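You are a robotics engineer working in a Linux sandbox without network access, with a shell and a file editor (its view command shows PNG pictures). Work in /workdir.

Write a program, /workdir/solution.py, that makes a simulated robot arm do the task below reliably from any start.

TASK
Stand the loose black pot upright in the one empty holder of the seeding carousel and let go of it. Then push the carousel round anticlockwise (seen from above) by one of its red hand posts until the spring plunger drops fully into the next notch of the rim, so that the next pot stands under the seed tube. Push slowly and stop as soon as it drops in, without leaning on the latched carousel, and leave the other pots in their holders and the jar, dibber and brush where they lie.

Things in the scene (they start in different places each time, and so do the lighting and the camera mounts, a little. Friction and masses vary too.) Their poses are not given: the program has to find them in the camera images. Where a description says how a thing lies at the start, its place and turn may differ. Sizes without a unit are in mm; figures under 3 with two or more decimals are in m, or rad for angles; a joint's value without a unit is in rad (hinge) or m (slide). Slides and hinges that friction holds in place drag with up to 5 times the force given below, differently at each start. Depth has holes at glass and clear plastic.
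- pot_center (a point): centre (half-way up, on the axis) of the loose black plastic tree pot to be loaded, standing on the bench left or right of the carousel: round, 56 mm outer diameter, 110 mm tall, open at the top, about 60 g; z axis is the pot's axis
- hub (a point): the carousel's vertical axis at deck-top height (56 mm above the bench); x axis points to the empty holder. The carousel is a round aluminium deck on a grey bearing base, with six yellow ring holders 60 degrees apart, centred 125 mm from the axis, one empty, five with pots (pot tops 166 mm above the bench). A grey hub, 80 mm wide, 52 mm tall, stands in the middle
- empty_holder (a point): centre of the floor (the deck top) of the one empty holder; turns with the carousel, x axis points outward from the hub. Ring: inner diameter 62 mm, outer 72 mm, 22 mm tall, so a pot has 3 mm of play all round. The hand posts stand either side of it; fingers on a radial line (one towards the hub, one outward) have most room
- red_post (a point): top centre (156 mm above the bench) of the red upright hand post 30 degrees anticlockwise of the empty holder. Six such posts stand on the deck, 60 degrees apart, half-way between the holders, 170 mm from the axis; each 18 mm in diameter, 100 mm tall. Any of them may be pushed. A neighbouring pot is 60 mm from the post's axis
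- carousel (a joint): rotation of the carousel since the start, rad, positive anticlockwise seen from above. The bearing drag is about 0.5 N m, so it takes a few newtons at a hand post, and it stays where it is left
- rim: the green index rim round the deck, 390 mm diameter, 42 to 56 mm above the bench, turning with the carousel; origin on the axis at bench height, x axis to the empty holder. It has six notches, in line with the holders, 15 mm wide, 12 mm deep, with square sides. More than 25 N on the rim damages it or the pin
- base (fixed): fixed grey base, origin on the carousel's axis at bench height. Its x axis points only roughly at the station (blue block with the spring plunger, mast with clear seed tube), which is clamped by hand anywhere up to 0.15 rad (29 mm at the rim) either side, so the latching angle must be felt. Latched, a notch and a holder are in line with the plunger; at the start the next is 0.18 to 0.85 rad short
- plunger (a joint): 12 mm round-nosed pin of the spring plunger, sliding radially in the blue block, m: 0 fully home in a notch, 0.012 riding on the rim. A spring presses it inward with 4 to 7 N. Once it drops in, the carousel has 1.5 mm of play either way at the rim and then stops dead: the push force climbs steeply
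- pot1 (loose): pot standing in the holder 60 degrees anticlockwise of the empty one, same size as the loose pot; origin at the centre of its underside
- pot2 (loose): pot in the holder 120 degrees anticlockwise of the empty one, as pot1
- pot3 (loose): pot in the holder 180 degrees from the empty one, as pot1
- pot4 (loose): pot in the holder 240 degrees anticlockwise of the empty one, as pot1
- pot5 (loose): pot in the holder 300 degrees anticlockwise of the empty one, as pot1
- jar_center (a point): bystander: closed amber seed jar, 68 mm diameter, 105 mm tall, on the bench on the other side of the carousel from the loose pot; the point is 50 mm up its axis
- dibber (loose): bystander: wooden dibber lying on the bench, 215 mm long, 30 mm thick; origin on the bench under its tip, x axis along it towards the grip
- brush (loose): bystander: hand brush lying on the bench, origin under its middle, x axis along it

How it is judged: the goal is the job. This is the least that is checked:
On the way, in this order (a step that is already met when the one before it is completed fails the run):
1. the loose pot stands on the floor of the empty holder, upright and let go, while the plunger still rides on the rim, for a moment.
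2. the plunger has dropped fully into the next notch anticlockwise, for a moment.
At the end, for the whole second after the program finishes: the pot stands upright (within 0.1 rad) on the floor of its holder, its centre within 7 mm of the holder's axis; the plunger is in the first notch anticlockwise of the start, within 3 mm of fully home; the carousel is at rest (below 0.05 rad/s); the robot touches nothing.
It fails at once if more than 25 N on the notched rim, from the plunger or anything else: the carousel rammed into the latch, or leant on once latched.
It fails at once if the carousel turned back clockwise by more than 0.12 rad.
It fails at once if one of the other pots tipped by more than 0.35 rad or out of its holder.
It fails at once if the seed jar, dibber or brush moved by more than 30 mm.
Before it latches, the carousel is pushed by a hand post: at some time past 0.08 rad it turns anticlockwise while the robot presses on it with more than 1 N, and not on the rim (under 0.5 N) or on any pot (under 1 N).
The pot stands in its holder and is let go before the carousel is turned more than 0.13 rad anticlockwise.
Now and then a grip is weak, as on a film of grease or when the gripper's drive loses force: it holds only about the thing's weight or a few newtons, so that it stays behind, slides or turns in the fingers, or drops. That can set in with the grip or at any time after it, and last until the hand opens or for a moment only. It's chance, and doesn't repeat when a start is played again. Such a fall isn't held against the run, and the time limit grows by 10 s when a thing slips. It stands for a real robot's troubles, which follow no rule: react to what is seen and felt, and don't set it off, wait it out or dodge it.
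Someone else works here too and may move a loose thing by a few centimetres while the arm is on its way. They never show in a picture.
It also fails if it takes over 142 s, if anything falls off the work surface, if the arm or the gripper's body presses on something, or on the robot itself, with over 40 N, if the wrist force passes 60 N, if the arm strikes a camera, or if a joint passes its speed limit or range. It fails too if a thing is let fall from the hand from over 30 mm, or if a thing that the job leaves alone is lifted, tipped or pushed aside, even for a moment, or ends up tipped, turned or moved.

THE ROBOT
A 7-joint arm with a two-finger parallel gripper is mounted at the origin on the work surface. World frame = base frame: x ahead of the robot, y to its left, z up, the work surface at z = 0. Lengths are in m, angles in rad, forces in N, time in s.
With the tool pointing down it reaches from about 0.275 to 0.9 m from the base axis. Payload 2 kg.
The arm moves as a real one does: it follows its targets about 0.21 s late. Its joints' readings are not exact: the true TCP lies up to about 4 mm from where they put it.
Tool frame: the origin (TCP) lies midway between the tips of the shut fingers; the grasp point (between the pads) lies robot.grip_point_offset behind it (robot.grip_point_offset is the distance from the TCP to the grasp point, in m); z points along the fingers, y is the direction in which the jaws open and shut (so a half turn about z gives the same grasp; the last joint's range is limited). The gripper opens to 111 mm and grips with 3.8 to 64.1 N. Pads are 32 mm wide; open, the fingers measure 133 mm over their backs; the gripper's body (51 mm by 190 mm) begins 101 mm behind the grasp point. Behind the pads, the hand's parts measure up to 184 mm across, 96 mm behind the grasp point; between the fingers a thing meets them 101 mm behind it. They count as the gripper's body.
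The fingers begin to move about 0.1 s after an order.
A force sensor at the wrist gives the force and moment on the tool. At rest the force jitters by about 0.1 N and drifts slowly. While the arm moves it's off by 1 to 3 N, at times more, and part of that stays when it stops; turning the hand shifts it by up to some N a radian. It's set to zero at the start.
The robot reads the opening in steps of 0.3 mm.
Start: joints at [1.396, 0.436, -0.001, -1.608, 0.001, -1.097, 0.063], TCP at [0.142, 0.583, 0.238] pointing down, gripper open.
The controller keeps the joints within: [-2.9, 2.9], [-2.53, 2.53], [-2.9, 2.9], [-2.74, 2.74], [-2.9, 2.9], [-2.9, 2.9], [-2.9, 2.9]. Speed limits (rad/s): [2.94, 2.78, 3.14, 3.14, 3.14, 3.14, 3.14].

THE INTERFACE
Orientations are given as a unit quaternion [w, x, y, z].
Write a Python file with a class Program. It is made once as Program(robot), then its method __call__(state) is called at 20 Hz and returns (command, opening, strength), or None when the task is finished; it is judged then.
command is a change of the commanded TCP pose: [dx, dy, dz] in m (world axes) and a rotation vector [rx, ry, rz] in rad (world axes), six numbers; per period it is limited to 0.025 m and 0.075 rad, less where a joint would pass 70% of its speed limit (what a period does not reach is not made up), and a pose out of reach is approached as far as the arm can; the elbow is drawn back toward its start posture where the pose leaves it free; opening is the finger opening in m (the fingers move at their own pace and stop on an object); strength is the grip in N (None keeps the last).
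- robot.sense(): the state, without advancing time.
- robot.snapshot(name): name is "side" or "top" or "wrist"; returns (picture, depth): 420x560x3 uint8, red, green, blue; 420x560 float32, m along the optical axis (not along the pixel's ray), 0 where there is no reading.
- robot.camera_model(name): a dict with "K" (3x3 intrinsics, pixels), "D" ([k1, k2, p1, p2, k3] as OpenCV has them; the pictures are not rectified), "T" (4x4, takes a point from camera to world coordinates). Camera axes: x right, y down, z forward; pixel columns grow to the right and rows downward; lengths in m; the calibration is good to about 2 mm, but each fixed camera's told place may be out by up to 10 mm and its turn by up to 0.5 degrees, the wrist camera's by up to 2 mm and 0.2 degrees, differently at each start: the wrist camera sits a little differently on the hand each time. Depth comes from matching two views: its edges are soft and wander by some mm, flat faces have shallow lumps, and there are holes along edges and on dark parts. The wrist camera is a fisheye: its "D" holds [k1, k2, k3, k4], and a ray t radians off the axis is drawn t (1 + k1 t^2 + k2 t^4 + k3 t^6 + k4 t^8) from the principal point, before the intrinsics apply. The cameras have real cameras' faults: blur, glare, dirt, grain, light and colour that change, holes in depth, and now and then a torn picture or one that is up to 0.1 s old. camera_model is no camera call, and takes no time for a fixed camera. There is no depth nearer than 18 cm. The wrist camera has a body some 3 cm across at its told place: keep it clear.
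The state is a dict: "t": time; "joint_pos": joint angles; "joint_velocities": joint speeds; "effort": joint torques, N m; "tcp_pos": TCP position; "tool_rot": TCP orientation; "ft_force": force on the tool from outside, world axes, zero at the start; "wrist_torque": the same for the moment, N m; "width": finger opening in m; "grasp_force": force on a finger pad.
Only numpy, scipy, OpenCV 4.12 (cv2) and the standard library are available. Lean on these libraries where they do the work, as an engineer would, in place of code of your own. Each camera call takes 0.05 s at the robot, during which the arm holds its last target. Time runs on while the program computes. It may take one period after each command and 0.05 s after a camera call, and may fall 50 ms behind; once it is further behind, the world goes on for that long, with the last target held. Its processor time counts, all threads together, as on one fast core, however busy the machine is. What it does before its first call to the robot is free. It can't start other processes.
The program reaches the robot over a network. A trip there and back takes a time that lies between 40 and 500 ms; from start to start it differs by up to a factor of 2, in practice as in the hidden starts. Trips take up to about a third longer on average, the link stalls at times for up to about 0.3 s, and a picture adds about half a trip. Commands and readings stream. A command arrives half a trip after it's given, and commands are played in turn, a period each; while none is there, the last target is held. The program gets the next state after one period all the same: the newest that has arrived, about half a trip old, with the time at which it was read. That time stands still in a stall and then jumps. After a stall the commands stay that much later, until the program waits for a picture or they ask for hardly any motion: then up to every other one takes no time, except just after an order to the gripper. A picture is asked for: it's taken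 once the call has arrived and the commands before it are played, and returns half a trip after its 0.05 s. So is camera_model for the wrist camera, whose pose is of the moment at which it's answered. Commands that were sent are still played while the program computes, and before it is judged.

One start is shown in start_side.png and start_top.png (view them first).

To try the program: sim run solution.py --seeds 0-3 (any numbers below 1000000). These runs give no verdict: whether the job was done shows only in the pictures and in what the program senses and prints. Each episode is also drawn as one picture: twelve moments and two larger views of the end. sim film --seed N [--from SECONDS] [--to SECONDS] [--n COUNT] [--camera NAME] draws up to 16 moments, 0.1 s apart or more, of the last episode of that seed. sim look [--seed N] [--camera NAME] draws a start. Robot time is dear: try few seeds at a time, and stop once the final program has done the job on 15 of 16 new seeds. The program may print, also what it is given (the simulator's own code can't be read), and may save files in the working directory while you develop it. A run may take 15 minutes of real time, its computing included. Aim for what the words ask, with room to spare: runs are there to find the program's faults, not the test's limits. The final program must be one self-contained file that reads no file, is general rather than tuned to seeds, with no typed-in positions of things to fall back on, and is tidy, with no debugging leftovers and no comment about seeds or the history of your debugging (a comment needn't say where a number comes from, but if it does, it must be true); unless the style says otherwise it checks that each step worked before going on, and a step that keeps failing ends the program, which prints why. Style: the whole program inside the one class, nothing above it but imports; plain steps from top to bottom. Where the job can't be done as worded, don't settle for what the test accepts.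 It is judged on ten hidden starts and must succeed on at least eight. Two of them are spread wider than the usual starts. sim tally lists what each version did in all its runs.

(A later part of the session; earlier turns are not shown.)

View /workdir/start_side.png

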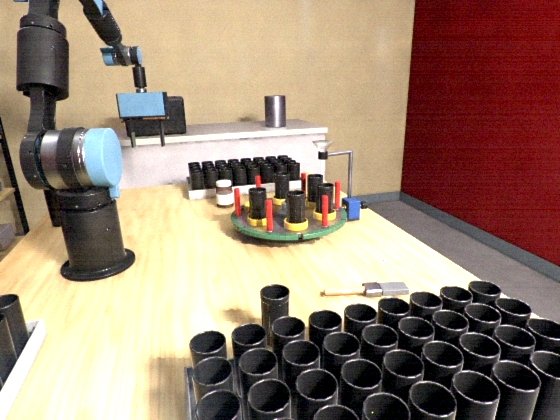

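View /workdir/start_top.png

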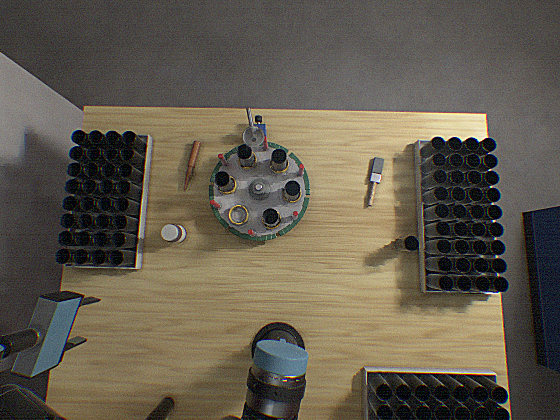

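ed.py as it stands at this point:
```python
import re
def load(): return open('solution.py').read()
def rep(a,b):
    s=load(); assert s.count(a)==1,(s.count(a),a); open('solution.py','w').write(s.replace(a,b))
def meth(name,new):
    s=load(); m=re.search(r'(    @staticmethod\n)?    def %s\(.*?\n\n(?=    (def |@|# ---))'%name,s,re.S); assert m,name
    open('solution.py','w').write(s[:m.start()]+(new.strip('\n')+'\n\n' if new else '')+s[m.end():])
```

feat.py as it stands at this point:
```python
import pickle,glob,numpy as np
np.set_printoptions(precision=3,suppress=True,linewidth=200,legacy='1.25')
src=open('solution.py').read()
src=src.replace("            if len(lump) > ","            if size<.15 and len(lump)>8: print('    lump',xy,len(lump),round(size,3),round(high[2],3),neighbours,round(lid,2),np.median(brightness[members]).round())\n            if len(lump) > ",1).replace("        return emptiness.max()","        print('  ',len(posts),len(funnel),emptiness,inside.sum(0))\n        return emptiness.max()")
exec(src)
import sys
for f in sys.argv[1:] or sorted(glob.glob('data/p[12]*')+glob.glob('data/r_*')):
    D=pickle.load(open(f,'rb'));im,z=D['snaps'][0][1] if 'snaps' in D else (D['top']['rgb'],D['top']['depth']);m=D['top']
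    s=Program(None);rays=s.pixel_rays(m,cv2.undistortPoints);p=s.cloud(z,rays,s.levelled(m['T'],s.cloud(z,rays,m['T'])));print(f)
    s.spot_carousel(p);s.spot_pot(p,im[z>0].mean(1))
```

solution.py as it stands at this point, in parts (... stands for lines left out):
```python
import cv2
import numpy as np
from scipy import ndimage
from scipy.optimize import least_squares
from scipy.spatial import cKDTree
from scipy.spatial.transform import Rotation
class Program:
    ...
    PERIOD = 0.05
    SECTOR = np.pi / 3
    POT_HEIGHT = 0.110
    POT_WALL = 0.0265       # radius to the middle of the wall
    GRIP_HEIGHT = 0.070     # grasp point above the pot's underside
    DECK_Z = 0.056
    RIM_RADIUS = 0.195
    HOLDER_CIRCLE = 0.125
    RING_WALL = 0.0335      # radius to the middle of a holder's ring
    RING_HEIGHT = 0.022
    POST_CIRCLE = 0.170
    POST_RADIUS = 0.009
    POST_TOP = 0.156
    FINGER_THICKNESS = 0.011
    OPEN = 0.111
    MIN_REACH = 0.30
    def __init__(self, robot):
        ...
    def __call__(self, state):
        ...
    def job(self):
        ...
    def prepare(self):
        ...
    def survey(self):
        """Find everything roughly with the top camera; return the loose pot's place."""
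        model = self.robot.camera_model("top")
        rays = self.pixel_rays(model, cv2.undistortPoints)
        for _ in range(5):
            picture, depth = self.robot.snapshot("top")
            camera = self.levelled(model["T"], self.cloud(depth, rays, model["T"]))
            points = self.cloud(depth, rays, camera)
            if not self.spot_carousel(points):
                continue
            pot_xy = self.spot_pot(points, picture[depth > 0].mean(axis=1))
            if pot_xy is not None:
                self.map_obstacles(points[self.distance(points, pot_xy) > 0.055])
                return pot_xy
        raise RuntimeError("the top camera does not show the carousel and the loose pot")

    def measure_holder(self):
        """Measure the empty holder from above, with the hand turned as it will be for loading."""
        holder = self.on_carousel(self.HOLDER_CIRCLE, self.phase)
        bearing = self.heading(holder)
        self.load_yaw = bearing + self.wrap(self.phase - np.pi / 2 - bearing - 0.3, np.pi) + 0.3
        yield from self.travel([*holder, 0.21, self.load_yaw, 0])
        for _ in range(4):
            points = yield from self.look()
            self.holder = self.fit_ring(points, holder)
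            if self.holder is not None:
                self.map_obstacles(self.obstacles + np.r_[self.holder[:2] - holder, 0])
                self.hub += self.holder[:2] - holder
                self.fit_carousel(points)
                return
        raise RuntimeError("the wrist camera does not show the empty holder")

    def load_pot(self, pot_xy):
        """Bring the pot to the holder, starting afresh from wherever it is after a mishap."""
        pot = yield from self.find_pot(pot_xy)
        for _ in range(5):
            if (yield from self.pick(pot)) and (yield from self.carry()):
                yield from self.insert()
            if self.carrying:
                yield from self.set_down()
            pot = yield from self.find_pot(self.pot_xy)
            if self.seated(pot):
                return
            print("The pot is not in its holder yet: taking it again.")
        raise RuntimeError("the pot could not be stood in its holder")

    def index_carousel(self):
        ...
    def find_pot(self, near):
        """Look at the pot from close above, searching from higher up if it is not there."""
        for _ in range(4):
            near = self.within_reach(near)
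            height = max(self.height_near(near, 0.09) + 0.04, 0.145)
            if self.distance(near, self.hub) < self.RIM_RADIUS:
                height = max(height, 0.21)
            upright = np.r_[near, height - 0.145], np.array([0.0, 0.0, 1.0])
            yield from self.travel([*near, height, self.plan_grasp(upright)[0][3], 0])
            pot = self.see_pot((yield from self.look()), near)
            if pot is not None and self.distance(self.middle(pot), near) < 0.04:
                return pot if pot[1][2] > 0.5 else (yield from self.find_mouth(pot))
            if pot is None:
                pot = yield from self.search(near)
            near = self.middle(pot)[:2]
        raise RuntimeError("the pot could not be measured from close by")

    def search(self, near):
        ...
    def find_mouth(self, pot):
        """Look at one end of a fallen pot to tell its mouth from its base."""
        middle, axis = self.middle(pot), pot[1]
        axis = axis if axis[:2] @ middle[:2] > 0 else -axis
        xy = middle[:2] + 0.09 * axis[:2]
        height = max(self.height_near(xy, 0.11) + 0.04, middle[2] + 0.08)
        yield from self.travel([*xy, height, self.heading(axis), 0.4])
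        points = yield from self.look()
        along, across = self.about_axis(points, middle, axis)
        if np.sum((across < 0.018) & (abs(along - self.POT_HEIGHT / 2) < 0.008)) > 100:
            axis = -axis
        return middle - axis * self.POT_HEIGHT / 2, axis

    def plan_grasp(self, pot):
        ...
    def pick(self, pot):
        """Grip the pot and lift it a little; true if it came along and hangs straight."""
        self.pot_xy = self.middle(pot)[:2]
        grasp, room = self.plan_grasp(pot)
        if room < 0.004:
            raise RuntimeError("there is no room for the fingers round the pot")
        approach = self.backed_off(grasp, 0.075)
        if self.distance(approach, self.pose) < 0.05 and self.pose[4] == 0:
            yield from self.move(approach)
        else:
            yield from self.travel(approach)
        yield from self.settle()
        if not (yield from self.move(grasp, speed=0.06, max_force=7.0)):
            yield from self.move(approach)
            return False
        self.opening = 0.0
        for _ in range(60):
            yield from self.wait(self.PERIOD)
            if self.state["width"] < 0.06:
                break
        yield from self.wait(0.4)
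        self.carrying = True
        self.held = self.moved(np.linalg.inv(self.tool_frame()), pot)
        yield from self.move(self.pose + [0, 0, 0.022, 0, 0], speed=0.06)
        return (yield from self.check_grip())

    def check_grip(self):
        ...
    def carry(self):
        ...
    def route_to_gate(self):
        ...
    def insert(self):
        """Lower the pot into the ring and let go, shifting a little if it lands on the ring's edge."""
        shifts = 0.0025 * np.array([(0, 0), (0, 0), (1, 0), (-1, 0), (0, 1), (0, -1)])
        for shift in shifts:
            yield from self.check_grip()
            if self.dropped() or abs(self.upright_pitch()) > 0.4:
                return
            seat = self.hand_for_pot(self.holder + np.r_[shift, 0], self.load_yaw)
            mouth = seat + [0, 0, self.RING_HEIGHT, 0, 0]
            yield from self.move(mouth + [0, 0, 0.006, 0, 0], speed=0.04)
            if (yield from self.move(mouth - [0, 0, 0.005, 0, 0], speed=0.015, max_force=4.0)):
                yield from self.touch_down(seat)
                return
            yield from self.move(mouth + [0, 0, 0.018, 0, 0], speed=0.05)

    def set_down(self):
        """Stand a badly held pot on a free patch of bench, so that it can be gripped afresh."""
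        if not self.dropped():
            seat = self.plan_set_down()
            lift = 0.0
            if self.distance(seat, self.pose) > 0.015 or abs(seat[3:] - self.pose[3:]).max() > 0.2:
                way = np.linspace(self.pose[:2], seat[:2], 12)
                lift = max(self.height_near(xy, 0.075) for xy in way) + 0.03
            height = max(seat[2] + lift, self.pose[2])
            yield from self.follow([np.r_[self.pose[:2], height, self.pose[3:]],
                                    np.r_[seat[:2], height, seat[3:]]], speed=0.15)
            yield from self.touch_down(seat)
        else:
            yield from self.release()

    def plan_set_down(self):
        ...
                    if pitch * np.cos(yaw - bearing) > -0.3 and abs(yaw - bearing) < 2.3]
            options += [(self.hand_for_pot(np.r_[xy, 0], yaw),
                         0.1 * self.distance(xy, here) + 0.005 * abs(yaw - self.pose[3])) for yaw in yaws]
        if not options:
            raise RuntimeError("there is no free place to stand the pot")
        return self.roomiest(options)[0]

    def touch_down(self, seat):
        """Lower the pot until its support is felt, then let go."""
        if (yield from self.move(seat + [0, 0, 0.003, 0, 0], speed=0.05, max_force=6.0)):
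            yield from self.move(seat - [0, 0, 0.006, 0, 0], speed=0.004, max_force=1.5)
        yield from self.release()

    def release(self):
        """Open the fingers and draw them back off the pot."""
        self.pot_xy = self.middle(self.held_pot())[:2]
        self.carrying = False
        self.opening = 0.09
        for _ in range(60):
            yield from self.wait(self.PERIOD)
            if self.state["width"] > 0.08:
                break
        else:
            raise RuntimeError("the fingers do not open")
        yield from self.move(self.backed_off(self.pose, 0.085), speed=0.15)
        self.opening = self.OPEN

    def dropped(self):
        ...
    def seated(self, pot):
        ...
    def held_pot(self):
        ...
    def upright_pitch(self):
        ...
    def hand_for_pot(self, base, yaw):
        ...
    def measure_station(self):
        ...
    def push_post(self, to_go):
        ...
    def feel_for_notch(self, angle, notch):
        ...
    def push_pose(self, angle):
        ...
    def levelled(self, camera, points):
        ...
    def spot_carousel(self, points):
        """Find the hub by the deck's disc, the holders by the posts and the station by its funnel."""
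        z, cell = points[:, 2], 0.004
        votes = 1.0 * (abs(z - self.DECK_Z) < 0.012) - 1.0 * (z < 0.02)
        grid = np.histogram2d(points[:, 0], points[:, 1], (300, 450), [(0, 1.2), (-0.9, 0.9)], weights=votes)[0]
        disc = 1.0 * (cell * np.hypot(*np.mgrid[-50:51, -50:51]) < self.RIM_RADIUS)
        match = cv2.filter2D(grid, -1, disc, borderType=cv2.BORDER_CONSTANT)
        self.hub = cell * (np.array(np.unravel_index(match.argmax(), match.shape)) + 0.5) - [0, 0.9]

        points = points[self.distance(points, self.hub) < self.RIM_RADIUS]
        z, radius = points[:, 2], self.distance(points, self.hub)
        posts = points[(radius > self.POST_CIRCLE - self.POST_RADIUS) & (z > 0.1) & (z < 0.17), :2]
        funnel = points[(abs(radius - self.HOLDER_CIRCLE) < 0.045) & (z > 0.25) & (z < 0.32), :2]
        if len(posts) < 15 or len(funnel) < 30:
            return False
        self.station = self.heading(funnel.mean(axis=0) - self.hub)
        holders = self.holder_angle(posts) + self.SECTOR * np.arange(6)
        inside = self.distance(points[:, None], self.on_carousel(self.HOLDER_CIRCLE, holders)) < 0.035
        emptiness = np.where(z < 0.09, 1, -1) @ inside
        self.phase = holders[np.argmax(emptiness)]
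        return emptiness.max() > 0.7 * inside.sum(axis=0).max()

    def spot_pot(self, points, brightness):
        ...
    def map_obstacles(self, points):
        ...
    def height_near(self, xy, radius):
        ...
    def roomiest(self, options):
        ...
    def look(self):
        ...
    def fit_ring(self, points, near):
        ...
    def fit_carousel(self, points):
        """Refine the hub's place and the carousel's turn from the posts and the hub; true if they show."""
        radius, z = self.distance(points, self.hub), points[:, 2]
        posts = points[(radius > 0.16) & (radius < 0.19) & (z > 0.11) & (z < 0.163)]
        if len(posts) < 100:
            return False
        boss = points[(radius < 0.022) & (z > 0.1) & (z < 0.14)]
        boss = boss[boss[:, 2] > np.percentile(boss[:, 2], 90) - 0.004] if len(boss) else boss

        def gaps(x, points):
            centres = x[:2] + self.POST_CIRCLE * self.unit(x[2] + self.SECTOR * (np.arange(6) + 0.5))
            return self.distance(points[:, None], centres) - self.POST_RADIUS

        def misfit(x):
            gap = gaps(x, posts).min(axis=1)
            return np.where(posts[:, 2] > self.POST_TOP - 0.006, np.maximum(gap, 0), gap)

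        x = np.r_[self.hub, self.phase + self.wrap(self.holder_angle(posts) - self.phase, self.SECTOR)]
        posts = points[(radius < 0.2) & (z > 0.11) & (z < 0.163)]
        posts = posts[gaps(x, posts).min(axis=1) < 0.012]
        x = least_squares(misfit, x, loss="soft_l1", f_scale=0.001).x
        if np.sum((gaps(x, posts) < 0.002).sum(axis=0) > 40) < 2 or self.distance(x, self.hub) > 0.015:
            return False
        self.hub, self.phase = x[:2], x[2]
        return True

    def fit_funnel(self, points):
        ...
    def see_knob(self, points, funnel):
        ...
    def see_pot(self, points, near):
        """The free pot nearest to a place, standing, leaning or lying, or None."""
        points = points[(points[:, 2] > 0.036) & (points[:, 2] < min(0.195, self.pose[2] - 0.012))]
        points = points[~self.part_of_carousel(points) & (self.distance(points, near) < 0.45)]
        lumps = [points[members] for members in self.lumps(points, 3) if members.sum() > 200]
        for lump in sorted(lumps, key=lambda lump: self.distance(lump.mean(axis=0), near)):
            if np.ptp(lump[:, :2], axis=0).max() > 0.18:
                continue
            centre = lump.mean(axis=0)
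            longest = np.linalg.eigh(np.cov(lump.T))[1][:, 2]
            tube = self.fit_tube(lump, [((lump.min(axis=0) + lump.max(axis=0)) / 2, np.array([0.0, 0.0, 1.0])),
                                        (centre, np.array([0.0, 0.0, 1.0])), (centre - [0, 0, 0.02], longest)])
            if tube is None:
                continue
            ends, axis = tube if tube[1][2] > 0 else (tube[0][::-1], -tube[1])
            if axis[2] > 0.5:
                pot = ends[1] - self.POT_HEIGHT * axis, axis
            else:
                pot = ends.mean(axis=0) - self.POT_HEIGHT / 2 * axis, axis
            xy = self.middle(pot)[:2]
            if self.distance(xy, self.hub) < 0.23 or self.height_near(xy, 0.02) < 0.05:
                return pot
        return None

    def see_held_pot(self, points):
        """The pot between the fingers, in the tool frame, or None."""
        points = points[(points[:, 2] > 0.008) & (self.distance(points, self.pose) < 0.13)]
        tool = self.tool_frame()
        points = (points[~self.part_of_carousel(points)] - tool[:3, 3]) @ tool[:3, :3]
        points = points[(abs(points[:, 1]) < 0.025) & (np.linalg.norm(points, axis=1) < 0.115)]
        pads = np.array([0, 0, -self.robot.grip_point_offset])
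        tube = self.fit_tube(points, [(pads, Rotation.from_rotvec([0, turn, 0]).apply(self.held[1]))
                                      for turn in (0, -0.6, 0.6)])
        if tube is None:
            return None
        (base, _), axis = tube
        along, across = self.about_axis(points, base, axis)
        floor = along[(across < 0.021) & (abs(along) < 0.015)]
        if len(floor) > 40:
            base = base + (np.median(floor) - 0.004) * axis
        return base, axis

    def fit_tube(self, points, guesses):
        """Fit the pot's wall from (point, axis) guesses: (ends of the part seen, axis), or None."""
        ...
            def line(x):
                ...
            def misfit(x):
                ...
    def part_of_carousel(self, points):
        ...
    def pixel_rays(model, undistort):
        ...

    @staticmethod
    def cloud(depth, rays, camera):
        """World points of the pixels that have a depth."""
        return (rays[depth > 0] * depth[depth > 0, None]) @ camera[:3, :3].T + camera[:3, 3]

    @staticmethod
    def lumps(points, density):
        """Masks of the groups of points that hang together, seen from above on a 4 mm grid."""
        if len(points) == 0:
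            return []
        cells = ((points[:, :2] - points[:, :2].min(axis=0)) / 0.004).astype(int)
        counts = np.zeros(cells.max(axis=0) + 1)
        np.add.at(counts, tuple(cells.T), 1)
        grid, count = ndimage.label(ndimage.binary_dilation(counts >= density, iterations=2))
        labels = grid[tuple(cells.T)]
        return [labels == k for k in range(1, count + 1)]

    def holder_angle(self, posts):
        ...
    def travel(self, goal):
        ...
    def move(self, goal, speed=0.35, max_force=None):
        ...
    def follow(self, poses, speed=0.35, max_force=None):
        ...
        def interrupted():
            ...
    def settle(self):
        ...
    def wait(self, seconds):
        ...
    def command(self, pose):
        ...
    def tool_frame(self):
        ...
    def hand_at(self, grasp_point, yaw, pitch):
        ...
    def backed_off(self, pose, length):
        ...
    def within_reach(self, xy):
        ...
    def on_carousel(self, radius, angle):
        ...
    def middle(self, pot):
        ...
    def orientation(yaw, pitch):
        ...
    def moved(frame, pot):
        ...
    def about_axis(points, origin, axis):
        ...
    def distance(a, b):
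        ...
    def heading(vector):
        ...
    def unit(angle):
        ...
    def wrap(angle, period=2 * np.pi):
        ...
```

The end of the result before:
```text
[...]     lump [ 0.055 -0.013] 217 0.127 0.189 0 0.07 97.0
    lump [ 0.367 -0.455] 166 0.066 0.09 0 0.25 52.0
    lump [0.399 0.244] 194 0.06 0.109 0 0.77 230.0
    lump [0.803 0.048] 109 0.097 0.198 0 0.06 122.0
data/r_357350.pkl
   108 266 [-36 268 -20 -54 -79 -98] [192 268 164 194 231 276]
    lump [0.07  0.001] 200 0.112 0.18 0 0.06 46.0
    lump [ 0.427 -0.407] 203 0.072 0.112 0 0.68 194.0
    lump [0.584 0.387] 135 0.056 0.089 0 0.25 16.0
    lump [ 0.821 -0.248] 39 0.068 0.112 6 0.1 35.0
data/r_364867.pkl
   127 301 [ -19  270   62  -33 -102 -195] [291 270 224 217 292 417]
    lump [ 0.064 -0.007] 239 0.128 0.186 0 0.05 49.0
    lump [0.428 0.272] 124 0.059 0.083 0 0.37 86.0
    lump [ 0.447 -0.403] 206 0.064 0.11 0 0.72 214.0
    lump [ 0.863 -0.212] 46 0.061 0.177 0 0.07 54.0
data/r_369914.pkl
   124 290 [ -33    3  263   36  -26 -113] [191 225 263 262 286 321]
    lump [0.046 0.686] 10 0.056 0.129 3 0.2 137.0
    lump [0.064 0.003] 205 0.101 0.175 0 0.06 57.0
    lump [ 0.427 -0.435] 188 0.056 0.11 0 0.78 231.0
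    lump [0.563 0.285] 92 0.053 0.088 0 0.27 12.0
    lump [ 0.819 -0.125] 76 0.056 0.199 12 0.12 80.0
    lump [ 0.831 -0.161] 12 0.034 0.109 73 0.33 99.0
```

```bash
cd /workdir; python3 - <<'E'
from ed import *
meth('spot_pot','''
    def spot_pot(self, points):
        """The place of the pot-sized thing that stands by itself and has no lid, or None.

        From this far the pot's thin lip hardly shows, so few of its points are as high as the jar's lid.
        """
        places = np.mgrid[0:0.9:0.006, -0.8:0.8:0.006].reshape(2, -1).T
        places = places[(self.distance(places, self.hub) > 0.22) & (np.linalg.norm(places, axis=1) > 0.2)]

        def count(above, radius):
            return cKDTree(points[points[:, 2] > above, :2]).query_ball_point(places, radius, return_length=True)

        places = places[count(0.045, 0.038) > 30]
        score = np.minimum(count(0.045, 0.038), 90) - count(0.045, 0.07) + count(0.045, 0.045) - count(0.097, 0.06)
        if len(score) == 0 or score.max() < 35:
            return None
        pot = points[(points[:, 2] > 0.045) & (self.distance(points, places[score.argmax()]) < 0.05), :2]
        return np.percentile(pot, [3, 97], axis=0).mean(axis=0)
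''')
rep('''        for _ in range(5):
            picture, depth = self.robot.snapshot("top")
''','''        for _ in range(4):
            frames = np.array([self.robot.snapshot("top")[1] for _ in range(3)])
            depth = np.ma.median(np.ma.masked_equal(frames, 0), axis=0).filled(0)
''')
rep('self.spot_pot(points, picture[depth > 0].mean(axis=1))','self.spot_pot(points)')
rep('def lumps(points, density)','def lumps(points)');rep('counts >= density','counts >= 3');rep('self.lumps(points, 3)','self.lumps(points)')
E
cat > feat.py <<'E'
import pickle,glob,numpy as np,time
np.set_printoptions(precision=3,suppress=True,linewidth=200,legacy='1.25')
src=open('solution.py').read()
src=src.replace("        if len(score) == 0","        o=np.where(self.distance(places,places[score.argmax()])>.08,score,-999);print('  pot',places[score.argmax()],score.max(),'2nd',places[o.argmax()],o.max())\n        if len(score) == 0",1).replace("        return emptiness.max()","        print('  ',len(posts),len(funnel),emptiness.max(),np.sort(emptiness/inside.sum(0))[-2:],end='')\n        return emptiness.max()")
exec(src)
import sys
for f in sys.argv[1:] or sorted(glob.glob('data/p*')+glob.glob('data/r_*')):
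    D=pickle.load(open(f,'rb'))
    if 'top_m' in D: m=D['top_m'];Z=[x[1] for x in D['top']]
    else: m=D['top'];Z=[x[1][1] for x in D['snaps'] if x[0]=='top'] if 'snaps' in D else [m['depth']]
    z=np.ma.median(np.ma.masked_equal(np.array(Z),0),axis=0).filled(0)
    s=Program(None);rays=s.pixel_rays(m,cv2.undistortPoints);p=s.cloud(z,rays,s.levelled(m['T'],s.cloud(z,rays,m['T'])));print(f,end='')
    s.spot_carousel(p);s.spot_pot(p)
E
sed -i 's/return emptiness.max() > 0.7 \* inside.sum(axis=0).max()/return emptiness.max() > 0.7 * inside[:, np.argmax(emptiness)].sum()/' solution.py
python3 feat.py; python3 off2.py
```

View /workdir/m.png

```text
data/p0_342414.pkl   134 309 271 [0.223 1.   ]  pot [ 0.354 -0.458] 90 2nd [ 0.816 -0.8  ] 26
data/p0_357350.pkl   149 288 265 [0.28 1.  ]  pot [0.57  0.394] 90 2nd [ 0.822 -0.8  ] 7
data/p1_344290.pkl   75 267 253 [0.06 1.  ]  pot [0.516 0.292] 90 2nd [ 0.81 -0.8 ] 15
data/p1_354444.pkl   112 284 277 [0.381 1.   ]  pot [0.402 0.448] 90 2nd [0.312 0.532] 27
data/p1_369914.pkl   116 295 263 [0.211 1.   ]  pot [0.552 0.292] 90 2nd [ 0.822 -0.8  ] 14
data/p2_338204.pkl   129 297 266 [0.547 1.   ]  pot [0.36 0.28] 90 2nd [ 0.246 -0.53 ] -2
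data/p2_376355.pkl   88 311 270 [0.336 1.   ]  pot [0.36  0.352] 90 2nd [0.318 0.526] 14
data/p2_379842.pkl   122 298 268 [0.421 1.   ]  pot [ 0.33  -0.404] 90 2nd [ 0.81 -0.8 ] 20
data/r_342414.pkl   122 284 254 [0.198 1.   ]  pot [ 0.354 -0.464] 90 2nd [ 0.816 -0.8  ] 27
data/r_357350.pkl   108 266 268 [-0.122  1.   ]  pot [0.57  0.394] 90 2nd [ 0.828 -0.272] 17
data/r_364867.pkl   172 337 270 [0.074 1.   ]  pot [0.414 0.28 ] 90 2nd [ 0.894 -0.236] 4
data/r_369914.pkl   124 290 263 [0.137 1.   ]  pot [0.552 0.292] 90 2nd [0.306 0.544] 26
data/p1_344290.pkl [ 0.622 -0.042] 2.199792116346226 -0.5462920169572731 [0.5269 0.2863]
data/p1_354444.pkl [0.578 0.098] 2.31752963890486 -0.33385153154041836 [0.4162 0.4494]
data/p1_369914.pkl [ 0.578 -0.134] 2.709265197526753 -0.01971674794719293 [0.5641 0.287 ]
data/p2_338204.pkl [ 0.602 -0.046] 2.270131092046085 -0.1575383768863918 [0.3719 0.2792]
data/p2_376355.pkl [0.594 0.054] 2.8298933119999736 0.2528999957707071 [0.3691 0.3587]
data/p2_379842.pkl [ 0.606 -0.006] 2.6246699381703067 -0.1422000408986283 [ 0.3386 -0.3946]
data/r_342414.pkl [ 0.57  -0.054] 3.0956706805413687 0.40525874966486636 [ 0.3668 -0.4549]
    True [ 0.5658 -0.0602] 0.4676722441197897 0.16995154743604737 0.12621843837937752
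      [0.1078 0.1074 0.1061 0.0993 0.096  0.093  0.0785 0.0702 0.0684 0.0651 0.0595 0.0567] [ 0.5692 -0.058   0.1009]
    True [ 0.5659 -0.0625] 0.008792826992729208 0.1583056447891553 0.12679707956269212
      [0.1079 0.1074 0.1062 0.0994 0.0957 0.0927 0.0781 0.0698 0.0678 0.0641 0.0584 0.0563] [ 0.5678 -0.0589  0.101 ]
data/r_357350.pkl [ 0.598 -0.102] 2.0878615430653764 -0.49893471452225574 [0.5829 0.3847]
    True [ 0.5855 -0.0997] 0.5223705077634714 0.17175186905240444 0.1263620290716383
      [0.1063 0.1063 0.1052 0.0974 0.0949 0.0914 0.0764 0.0693 0.067  0.0633 0.0582 0.0552] [ 0.588  -0.0999  0.1012]
    True [ 0.5852 -0.1002] 0.0052471151518528325 0.16134252663924348 0.1264981727111196
      [0.1062 0.1063 0.1043 0.0971 0.0946 0.0918 0.0771 0.0692 0.067  0.0632 0.0571 0.0551] [ 0.5876 -0.1008  0.1011]
data/r_364867.pkl [ 0.618 -0.106] 1.9581637354642243 -0.3913008244170111 [0.4278 0.2723]
data/r_369914.pkl [ 0.578 -0.134] 2.716142917602525 -0.020955682465763164 [0.5624 0.2844]
    True [ 0.5684 -0.1327] 0.3972277625587345 0.17145142557217752 0.12689659577166126
      [0.1098 0.1096 0.1085 0.1019 0.0975 0.0955 0.0832 0.0725 0.0704 0.0685 0.0619 0.0585] [ 0.5725 -0.1344  0.1019]
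    True [ 0.5685 -0.1354] 0.001808182181232021 0.15851534892237085 0.12631605070693835
      [0.1097 0.1095 0.1084 0.102  0.0973 0.0935 0.0783 0.0713 0.0696 0.0668 0.0608 0.0581] [ 0.572  -0.1344  0.102 ]
```

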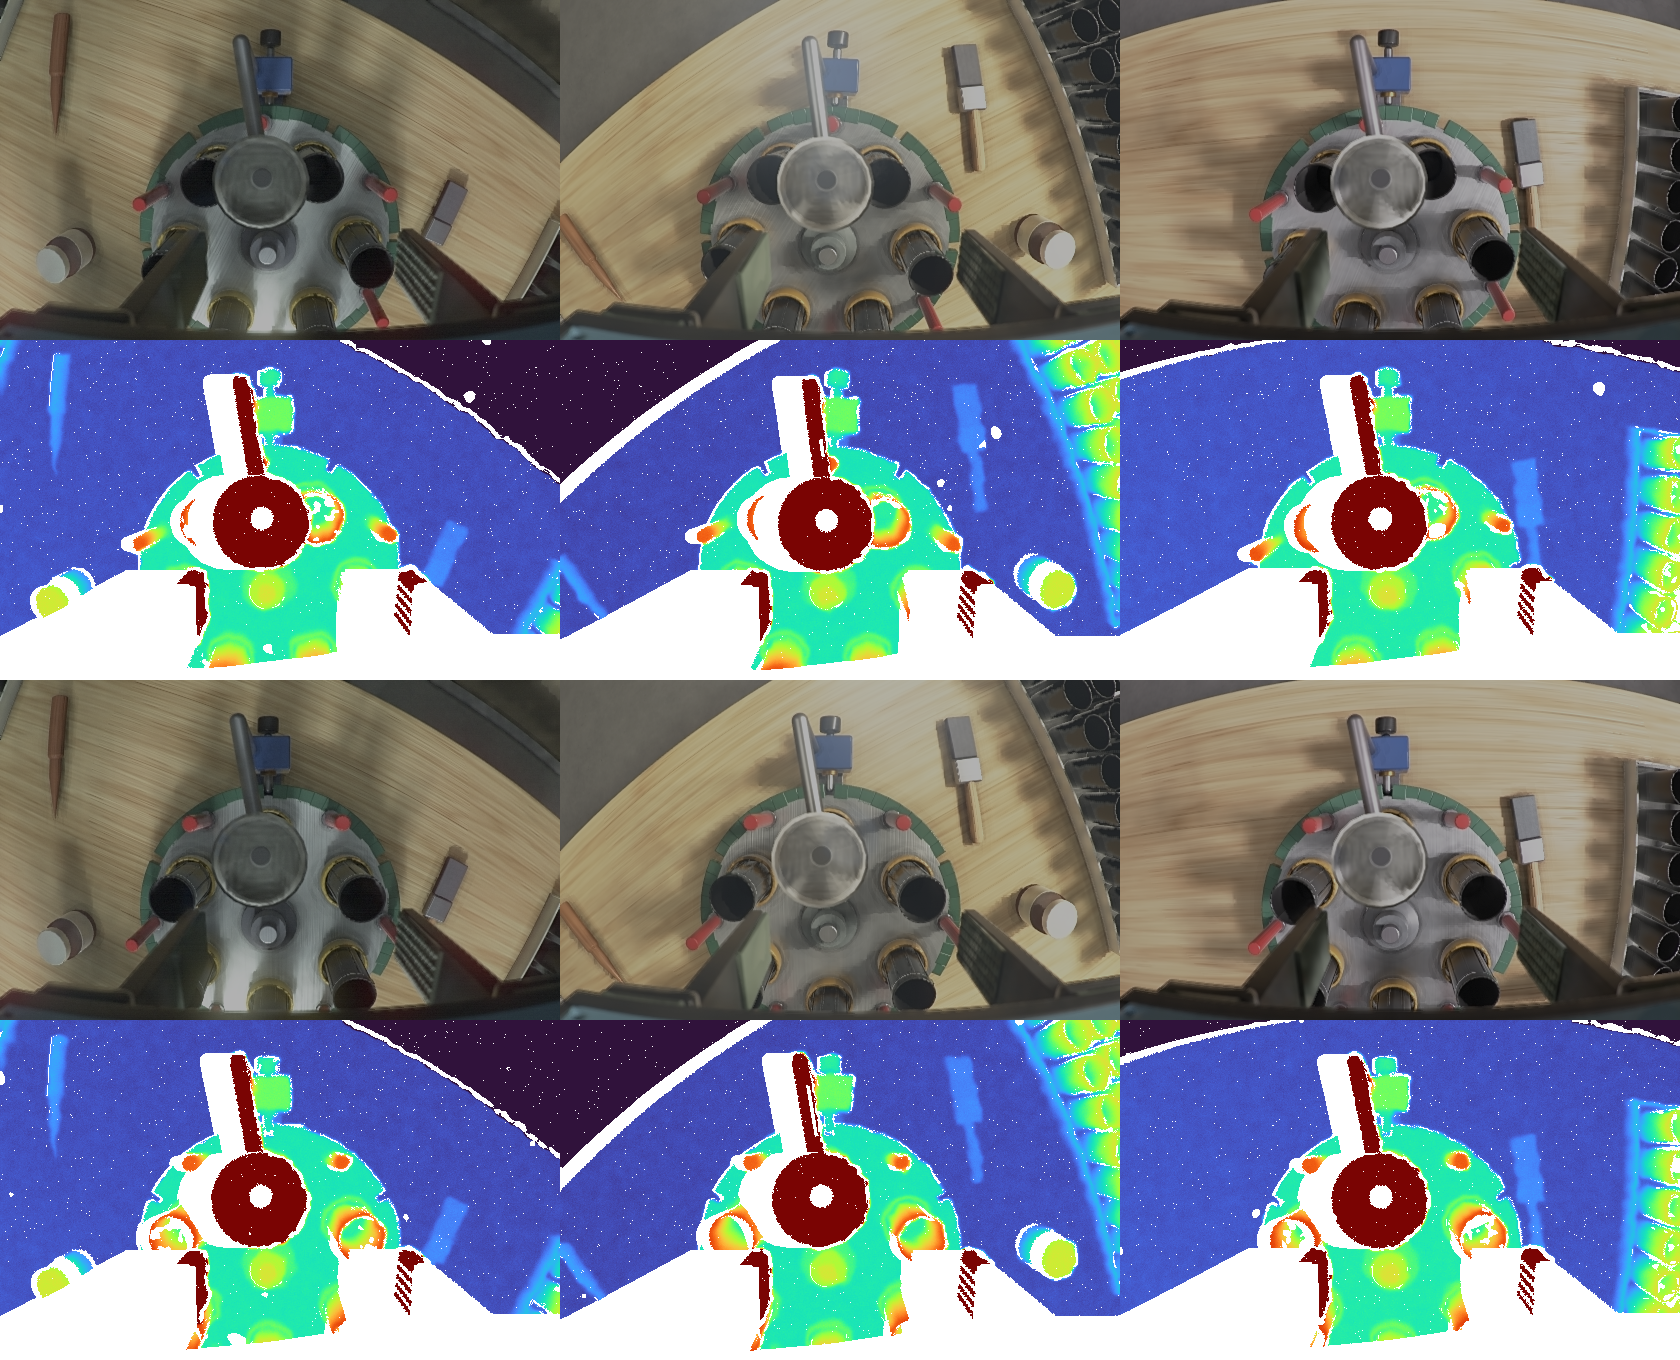

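```bash
cd /workdir; python3 - <<'E'
from ed import *
rep('''        boss = points[(radius < 0.022) & (z > 0.1) & (z < 0.14)]
        boss = boss[boss[:, 2] > np.percentile(boss[:, 2], 90) - 0.004] if len(boss) else boss
''','')
rep("from the posts and the hub; true","from the posts; true")
rep("score.max() < 35","score.max() < 45")
meth('touch_down','''
    def touch_down(self, seat):
        """Lower the pot until its support is felt, gripping so lightly that it can slide, then let go."""
        if (yield from self.move(seat + [0, 0, 0.004, 0, 0], speed=0.05, max_force=6.0)):
            self.strength = 5.0
            yield from self.move(seat - [0, 0, 0.005, 0, 0], speed=0.004, max_force=1.5)
        yield from self.release()
''')
rep('''        self.opening = 0.0
''','''        self.opening, self.strength = 0.0, 18.0
''')
rep('''        if len(floor) > 40:
            base = base + (np.median(floor) - 0.004) * axis
        return base, axis
''','''        if len(floor) > 40:
            base = base + (np.median(floor) - 0.004) * axis
        # The far end may be hidden, so only a clear gain in length counts as sliding.
        gain = (pads - base) @ axis - (pads - self.held[0]) @ self.held[1]
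        return (base if gain > 0.003 else base + gain * axis), axis
''')
rep('''                pot = ends[1] - self.POT_HEIGHT * axis, axis''','''                pot = ends[1] - (self.POT_HEIGHT + 0.0005) * axis, axis''')
rep('''(self.POT_HEIGHT + 0.0005)''','self.POT_HEIGHT')
E
cat solution.py devtail.py > dev.py; sim run dev.py --seeds 0; sim run dev.py --seeds 9-15
```

```text
seed 0: ran (65.89 s, 0.44 s of it while the program computed)
  peaks (forces smoothed over 0.04 s; joint_speed as a share of its limit): {'wrist_N': 14.32, 'joint_speed': 0.25}
  printed:
    0.0 survey [0.4265 0.2725]  hub [ 0.618 -0.102] ph 1.954 stn -0.423
    7.2 measure_holder  | dF 3.7 w 0.1110 g 0.0 hub [ 0.6047 -0.1051] ph 1.956 stn -0.423 holder [0.5592 0.0107 0.0584]
    10.5 find_pot [0.4135 0.2634 0.0022] [-0.0049  0.0082  1.    ] | dF 3.1 w 0.1110 g 0.0 off 0.2922
    17.7 check_grip True | dF 1.7 w 0.0558 g 17.9 held [0.0013 0.0008 0.0584] [-0.0169 -0.0017 -0.9999]
    17.7 pick True | dF 1.8 w 0.0558 g 17.9
    21.6 check_grip True | dF 2.2 w 0.0558 g 17.9 held [0.001  0.0014 0.0584] [-0.0122 -0.0113 -0.9999]
    23.0 carry True | dF 2.8 w 0.0558 g 17.9
    24.2 check_grip True | dF 2.4 w 0.0558 g 17.9 held [0.0011 0.001  0.0584] [-0.0156 -0.0072 -0.9999]
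    32.7 insert  | dF 10.5 w 0.0900 g 0.0
    34.5 find_pot [0.5582 0.0112 0.0584] [-0.0101  0.0016  0.9999] | dF 1.7 w 0.1110 g 0.0 off 0.0017
    38.1 measure_station [-0.2837  0.1697] | dF 3.0 w 0.1110 g 0.0 hub [ 0.6051 -0.1027] ph 1.952 stn -0.426
    58.8 feel_for_notch 3.2660427640184064 | dF 14.9 w 0.0006 g 2.9
    60.4 push_post  | dF 15.6 w 0.0006 g 0.0
    64.4 measure_station [-0.0074  0.1593] | dF 4.1 w 0.1110 g 0.0 hub [ 0.6043 -0.1037] ph 2.733 stn -0.416
    Done: the pot is in its holder and the carousel is latched.
    qmax [1.4  0.57 0.32 2.1  0.15 1.48 0.86] min|q6| 0.59
    /workdir/data/r_364867.pkl
seed 0 drawn, picture: /workdir/pics/film_13_0.png
1 run
seed 9: ran (64.46 s, 0.47 s of it while the program computed)
  peaks (forces smoothed over 0.04 s; joint_speed as a share of its limit): {'wrist_N': 12.98, 'joint_speed': 0.26}; upsets: ['pot was moved 22 mm at 8.6 s']
  printed:
    0.0 survey [ 0.4116 -0.3163]  hub [0.614 0.03 ] ph 2.737 stn 0.410
    6.5 measure_holder  | dF 2.7 w 0.1110 g 0.0 hub [0.6008 0.0258] ph 2.739 stn 0.410 holder [0.4873 0.0749 0.0588]
    10.2 find_pot [ 0.3815 -0.3253  0.0025] [-0.0139 -0.0023  0.9999] | dF 3.5 w 0.1110 g 0.0 off 0.4142
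    17.2 check_grip True | dF 1.1 w 0.0558 g 17.8 held [0.0008 0.0011 0.0582] [-0.0145 -0.0025 -0.9999]
    17.2 pick True | dF 4.0 w 0.0558 g 17.8
    23.2 check_grip True | dF 1.8 w 0.0558 g 17.8 held [0.0013 0.0011 0.0582] [-0.0221 -0.0037 -0.9997]
    24.6 carry True | dF 2.8 w 0.0558 g 17.8
    25.9 check_grip True | dF 2.2 w 0.0558 g 17.8 held [0.0011 0.0014 0.0582] [-0.0188 -0.0034 -0.9998]
    33.8 insert  | dF 10.7 w 0.0900 g 0.0
    35.3 find_pot [0.4868 0.0743 0.0588] [-0.0215  0.0025  0.9998] | dF 2.0 w 0.1110 g 0.0 off 0.0017
    38.8 measure_station [-0.2437  0.1715] | dF 2.5 w 0.1110 g 0.0 hub [0.6007 0.0249] ph 2.738 stn 0.400
    57.8 feel_for_notch 4.066286918297507 | dF 13.5 w 0.0006 g 2.1
    59.4 push_post  | dF 13.2 w 0.0006 g 0.0
    63.0 measure_station [0.0112 0.1602] | dF 2.9 w 0.1110 g 0.0 hub [0.6014 0.0232] ph 3.546 stn 0.416
    Done: the pot is in its holder and the carousel is latched.
    qmax [1.4  0.57 0.26 2.37 0.11 1.48 1.88] min|q6| 0.46
    /workdir/data/r_357389.pkl
seed 10: ran (69.38 s, 0.51 s of it while the program computed)
  peaks (forces smoothed over 0.04 s; joint_speed as a share of its limit): {'wrist_N': 14.29, 'joint_speed': 0.24}
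  printed:
    0.0 survey [0.5386 0.4046]  hub [0.598 0.046] ph 2.206 stn -0.279
    8.0 measure_holder  | dF 3.6 w 0.1110 g 0.0 hub [0.5886 0.0463] ph 2.216 stn -0.279 holder [0.5144 0.1475 0.0551]
    11.8 find_pot [ 0.5272  0.4062 -0.0003] [-0.0044 -0.0029  1.    ] | dF 2.4 w 0.1110 g 0.0 off 0.2588
    19.7 check_grip True | dF 1.2 w 0.0558 g 17.9 held [0.     0.0011 0.0584] [ 0.0004 -0.029  -0.9996]
    19.7 pick True | dF 3.1 w 0.0558 g 17.9
    23.9 check_grip True | dF 2.7 w 0.0558 g 17.9 held [0.0008 0.0014 0.0584] [-0.0074 -0.0299 -0.9995]
    25.4 carry True | dF 2.2 w 0.0558 g 17.9
    27.1 check_grip True | dF 3.8 w 0.0558 g 17.9 held [0.0007 0.0009 0.0584] [-0.005  -0.026  -0.9997]
    35.8 insert  | dF 11.8 w 0.0900 g 0.0
    38.0 find_pot [0.5138 0.1475 0.0554] [-0.0103  0.0062  0.9999] | dF 3.0 w 0.1110 g 0.0 off 0.0013
    42.4 measure_station [-0.3693  0.1711] | dF 3.0 w 0.1110 g 0.0 hub [0.5893 0.0488] ph 2.217 stn -0.246
    61.9 feel_for_notch 3.435880981213865 | dF 14.6 w 0.0006 g 2.7
    63.4 push_post  | dF 14.7 w 0.0006 g 0.0
    67.8 measure_station [0.0022 0.16  ] | dF 3.1 w 0.1110 g 0.0 hub [0.5897 0.0499] ph 2.885 stn -0.254
    Done: the pot is in its holder and the carousel is latched.
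    qmax [1.4  0.73 0.26 2.15 0.12 1.44 0.86] min|q6| 0.64
    /workdir/data/r_381601.pkl
seed 11: ran (62.71 s, 0.63 s of it while the program computed)
  peaks (forces smoothed over 0.04 s; joint_speed as a share of its limit): {'wrist_N': 12.43, 'joint_speed': 0.27}
  printed:
    0.0 survey [0.4821 0.3079]  hub [0.558 0.062] ph 2.161 stn -0.551
    6.7 measure_holder  | dF 3.8 w 0.1110 g 0.0 hub [0.5585 0.0539] ph 2.158 stn -0.551 holder [0.4907 0.159  0.0554]
    9.9 find_pot [ 0.4863  0.2975 -0.0002] [-0.0082 -0.0154  0.9998] | dF 2.9 w 0.1110 g 0.0 off 0.1377
    17.4 check_grip True | dF 1.7 w 0.0558 g 18.0 held [0.001  0.0028 0.0585] [-0.0134 -0.0228 -0.9997]
    17.4 pick True | dF 1.7 w 0.0558 g 18.0
    22.0 check_grip True | dF 1.7 w 0.0558 g 18.0 held [0.0007 0.0032 0.0584] [-0.0104 -0.0257 -0.9996]
    23.5 carry True | dF 3.0 w 0.0558 g 18.0
    25.2 check_grip True | dF 2.4 w 0.0558 g 18.0 held [0.0016 0.0026 0.0585] [-0.0231 -0.0193 -0.9995]
    33.0 insert  | dF 8.8 w 0.0900 g 0.0
    34.8 find_pot [0.4894 0.1606 0.0559] [-0.0096 -0.003   0.9999] | dF 2.0 w 0.1110 g 0.0 off 0.0022
    39.0 measure_station [0.4003 0.1711] | dF 3.8 w 0.1110 g 0.0 hub [0.5566 0.0579] ph 2.157 stn -0.584
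    55.7 feel_for_notch 3.0929729319541637 | dF 12.6 w 0.0006 g 1.5
    57.2 push_post  | dF 12.2 w 0.0006 g 0.0
    61.2 measure_station [0.006  0.1599] | dF 4.6 w 0.1110 g 0.0 hub [0.5557 0.057 ] ph 2.563 stn -0.572
    Done: the pot is in its holder and the carousel is latched.
    qmax [1.4  0.61 0.29 2.19 0.25 1.39 1.21] min|q6| 0.66
    /workdir/data/r_349271.pkl
seed 12: ran (72.72 s, 0.53 s of it while the program computed)
  peaks (forces smoothed over 0.04 s; joint_speed as a share of its limit): {'wrist_N': 12.99, 'joint_speed': 0.21}
  printed:
    0.0 survey [ 0.5687 -0.3825]  hub [0.562 0.158] ph 2.309 stn -0.416
    7.5 measure_holder  | dF 3.3 w 0.1110 g 0.0 hub [0.5606 0.1555] ph 2.318 stn -0.416 holder [0.4765 0.2482 0.0588]
    12.9 find_pot [ 0.5721 -0.3743  0.0034] [-0.0141  0.0026  0.9999] | dF 3.1 w 0.1110 g 0.0 off 0.6296
    21.4 check_grip True | dF 1.5 w 0.0558 g 18.0 held [0.0005 0.0016 0.0583] [-0.0133 -0.0247 -0.9996]
    21.4 pick True | dF 7.4 w 0.0558 g 18.0
    30.2 check_grip True | dF 2.4 w 0.0558 g 18.0 held [0.0003 0.0015 0.0583] [-0.0104 -0.0223 -0.9997]
    31.9 carry True | dF 3.1 w 0.0558 g 18.0
    33.9 check_grip True | dF 2.9 w 0.0558 g 18.0 held [0.0003 0.0018 0.0582] [-0.011  -0.0222 -0.9997]
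    42.4 insert  | dF 8.6 w 0.0900 g 0.0
    44.4 find_pot [0.4758 0.2485 0.0591] [-0.0113  0.0107  0.9999] | dF 2.8 w 0.1110 g 0.0 off 0.0016
    49.1 measure_station [0.3953 0.1709] | dF 3.0 w 0.1110 g 0.0 hub [0.5612 0.1557] ph 2.313 stn -0.433
    65.2 feel_for_notch 3.235614183764973 | dF 13.5 w 0.0006 g 1.2
    66.8 push_post  | dF 13.4 w 0.0006 g 0.0
    71.2 measure_station [0.0075 0.1591] | dF 3.8 w 0.1110 g 0.0 hub [0.5592 0.1562] ph 2.705 stn -0.429
    Done: the pot is in its holder and the carousel is latched.
    qmax [1.4  0.75 0.22 2.41 0.1  1.41 1.31] min|q6| 0.44
    /workdir/data/r_361971.pkl
seed 13: ran (62.23 s, 0.54 s of it while the program computed)
  peaks (forces smoothed over 0.04 s; joint_speed as a share of its limit): {'wrist_N': 12.35, 'joint_speed': 0.25}; upsets: ['pot was moved 32 mm at 4.4 s']
  printed:
    0.0 survey [0.4515 0.4003]  hub [0.63  0.026] ph 2.492 stn -0.381
    7.3 measure_holder  | dF 3.6 w 0.1110 g 0.0 hub [0.6226 0.0179] ph 2.502 stn -0.381 holder [0.5229 0.0938 0.0567]
    13.1 find_pot [0.4339 0.3595 0.0013] [-0.0033 -0.0055  1.    ] | dF 3.1 w 0.1110 g 0.0 off 0.2799
    20.3 check_grip True | dF 2.3 w 0.0558 g 18.0 held [0.0003 0.0019 0.0584] [-0.0068 -0.0103 -0.9999]
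    20.3 pick True | dF 2.4 w 0.0558 g 18.0
    24.6 check_grip True | dF 2.8 w 0.0558 g 18.0 held [0.0004 0.0019 0.0584] [-0.0083 -0.0078 -0.9999]
    26.1 carry True | dF 2.5 w 0.0558 g 18.0
    27.6 check_grip True | dF 2.5 w 0.0558 g 18.0 held [0.0002 0.0012 0.0585] [-0.0046  0.0001 -1.    ]
    34.6 insert  | dF 7.4 w 0.0900 g 0.0
    36.3 find_pot [0.523  0.0939 0.0562] [-0.008  -0.0041  1.    ] | dF 1.9 w 0.1110 g 0.0 off 0.0003
    41.1 measure_station [0.2557 0.1715] | dF 3.2 w 0.1110 g 0.0 hub [0.6208 0.0193] ph 2.499 stn -0.387
    55.1 feel_for_notch 3.279627679397678 | dF 12.9 w 0.0006 g 1.9
    56.6 push_post  | dF 12.4 w 0.0006 g 0.0
    60.7 measure_station [0.0094 0.1609] | dF 4.6 w 0.1110 g 0.0 hub [0.6198 0.0187] ph 2.752 stn -0.380
    Done: the pot is in its holder and the carousel is latched.
    qmax [1.4  0.61 0.25 2.13 0.11 1.48 0.75] min|q6| 0.58
    /workdir/data/r_378720.pkl
seed 14: ran (67.49 s, 0.63 s of it while the program computed)
  peaks (forces smoothed over 0.04 s; joint_speed as a share of its limit): {'wrist_N': 9.96, 'joint_speed': 0.27}
  printed:
    0.0 survey [ 0.4885 -0.2548]  hub [ 0.598 -0.01 ] ph 2.830 stn 0.462
    7.4 measure_holder  | dF 3.5 w 0.1110 g 0.0 hub [ 0.5949 -0.0227] ph 2.822 stn 0.462 holder [0.4758 0.0174 0.0568]
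    10.8 find_pot [ 0.4857 -0.2651  0.0011] [-0.0056  0.0037  1.    ] | dF 2.5 w 0.1110 g 0.0 off 0.2824
    18.1 check_grip True | dF 1.1 w 0.0558 g 18.0 held [0.0009 0.0014 0.0582] [-0.0128 -0.0099 -0.9999]
    18.1 pick True | dF 10.3 w 0.0558 g 18.0
    23.6 check_grip True | dF 2.3 w 0.0558 g 18.0 held [0.001  0.0014 0.0582] [-0.013  -0.0109 -0.9999]
    25.1 carry True | dF 2.7 w 0.0558 g 18.0
    26.5 check_grip True | dF 2.6 w 0.0558 g 18.0 held [0.001  0.0012 0.0582] [-0.0151 -0.0077 -0.9999]
    36.1 insert  | dF 2.8 w 0.0900 g 0.0
    37.8 find_pot [0.4744 0.017  0.057 ] [-0.0001 -0.0068  1.    ] | dF 2.1 w 0.1110 g 0.0 off 0.0015
    41.4 measure_station [-0.3052  0.1704] | dF 2.9 w 0.1110 g 0.0 hub [ 0.593  -0.0224] ph 2.823 stn 0.423
    60.7 feel_for_notch 4.098003900704836 | dF 9.4 w 0.0006 g 1.1
    62.2 push_post  | dF 9.3 w 0.0006 g 0.0
    66.0 measure_station [0.0004 0.1592] | dF 3.6 w 0.1110 g 0.0 hub [ 0.5929 -0.0241] ph 3.579 stn 0.438
    Done: the pot is in its holder and the carousel is latched.
    qmax [1.4  0.6  0.29 2.38 0.11 1.47 1.76] min|q6| 0.45
    /workdir/data/r_375058.pkl
seed 15: ran (66.08 s, 0.54 s of it while the program computed)
  peaks (forces smoothed over 0.04 s; joint_speed as a share of its limit): {'wrist_N': 11.21, 'joint_speed': 0.25}
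  printed:
    0.0 survey [ 0.515  -0.4005]  hub [ 0.634 -0.01 ] ph 2.295 stn -0.496
    7.0 measure_holder  | dF 4.4 w 0.1110 g 0.0 hub [ 0.62   -0.0123] ph 2.297 stn -0.496 holder [0.5385 0.0817 0.0592]
    11.3 find_pot [ 0.5039 -0.3919  0.0035] [-0.008  -0.0107  0.9999] | dF 3.4 w 0.1110 g 0.0 off 0.4755
    18.5 check_grip True | dF 1.1 w 0.0558 g 17.9 held [-0.0003  0.0012  0.0582] [ 0.005  -0.0334 -0.9994]
    18.5 pick True | dF 4.7 w 0.0558 g 17.9
    25.9 check_grip True | dF 2.4 w 0.0558 g 17.9 held [-0.0004  0.0019  0.0582] [ 0.0038 -0.047  -0.9989]
    27.3 carry True | dF 3.0 w 0.0558 g 17.9
    28.6 check_grip True | dF 2.0 w 0.0558 g 17.9 held [-0.0011  0.0013  0.0582] [ 0.0146 -0.0389 -0.9991]
    36.3 insert  | dF 2.5 w 0.0900 g 0.0
    37.9 find_pot [0.5385 0.0843 0.0591] [-0.0177 -0.0024  0.9998] | dF 2.2 w 0.1110 g 0.0 off 0.0026
    42.1 measure_station [0.3423 0.1685] | dF 3.1 w 0.1110 g 0.0 hub [ 0.6223 -0.01  ] ph 2.290 stn -0.509
    59.2 feel_for_notch 3.186550292696861 | dF 11.8 w 0.0006 g 1.8
    60.7 push_post  | dF 11.7 w 0.0006 g 0.0
    64.6 measure_station [0.0072 0.1589] | dF 3.6 w 0.1110 g 0.0 hub [ 0.6217 -0.0114] ph 2.638 stn -0.497
    Done: the pot is in its holder and the carousel is latched.
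    qmax [1.4  0.69 0.26 2.33 0.12 1.47 1.37] min|q6| 0.48
    /workdir/data/r_354104.pkl
seed 9 drawn, picture: /workdir/pics/film_20_9.png
seed 10 drawn, picture: /workdir/pics/film_20_10.png
seed 11 drawn, picture: /workdir/pics/film_20_11.png
seed 12 drawn, picture: /workdir/pics/film_20_12.png
seed 13 drawn, picture: /workdir/pics/film_20_13.png
seed 14 drawn, picture: /workdir/pics/film_20_14.png
seed 15 drawn, picture: /workdir/pics/film_20_15.png
7 run
```

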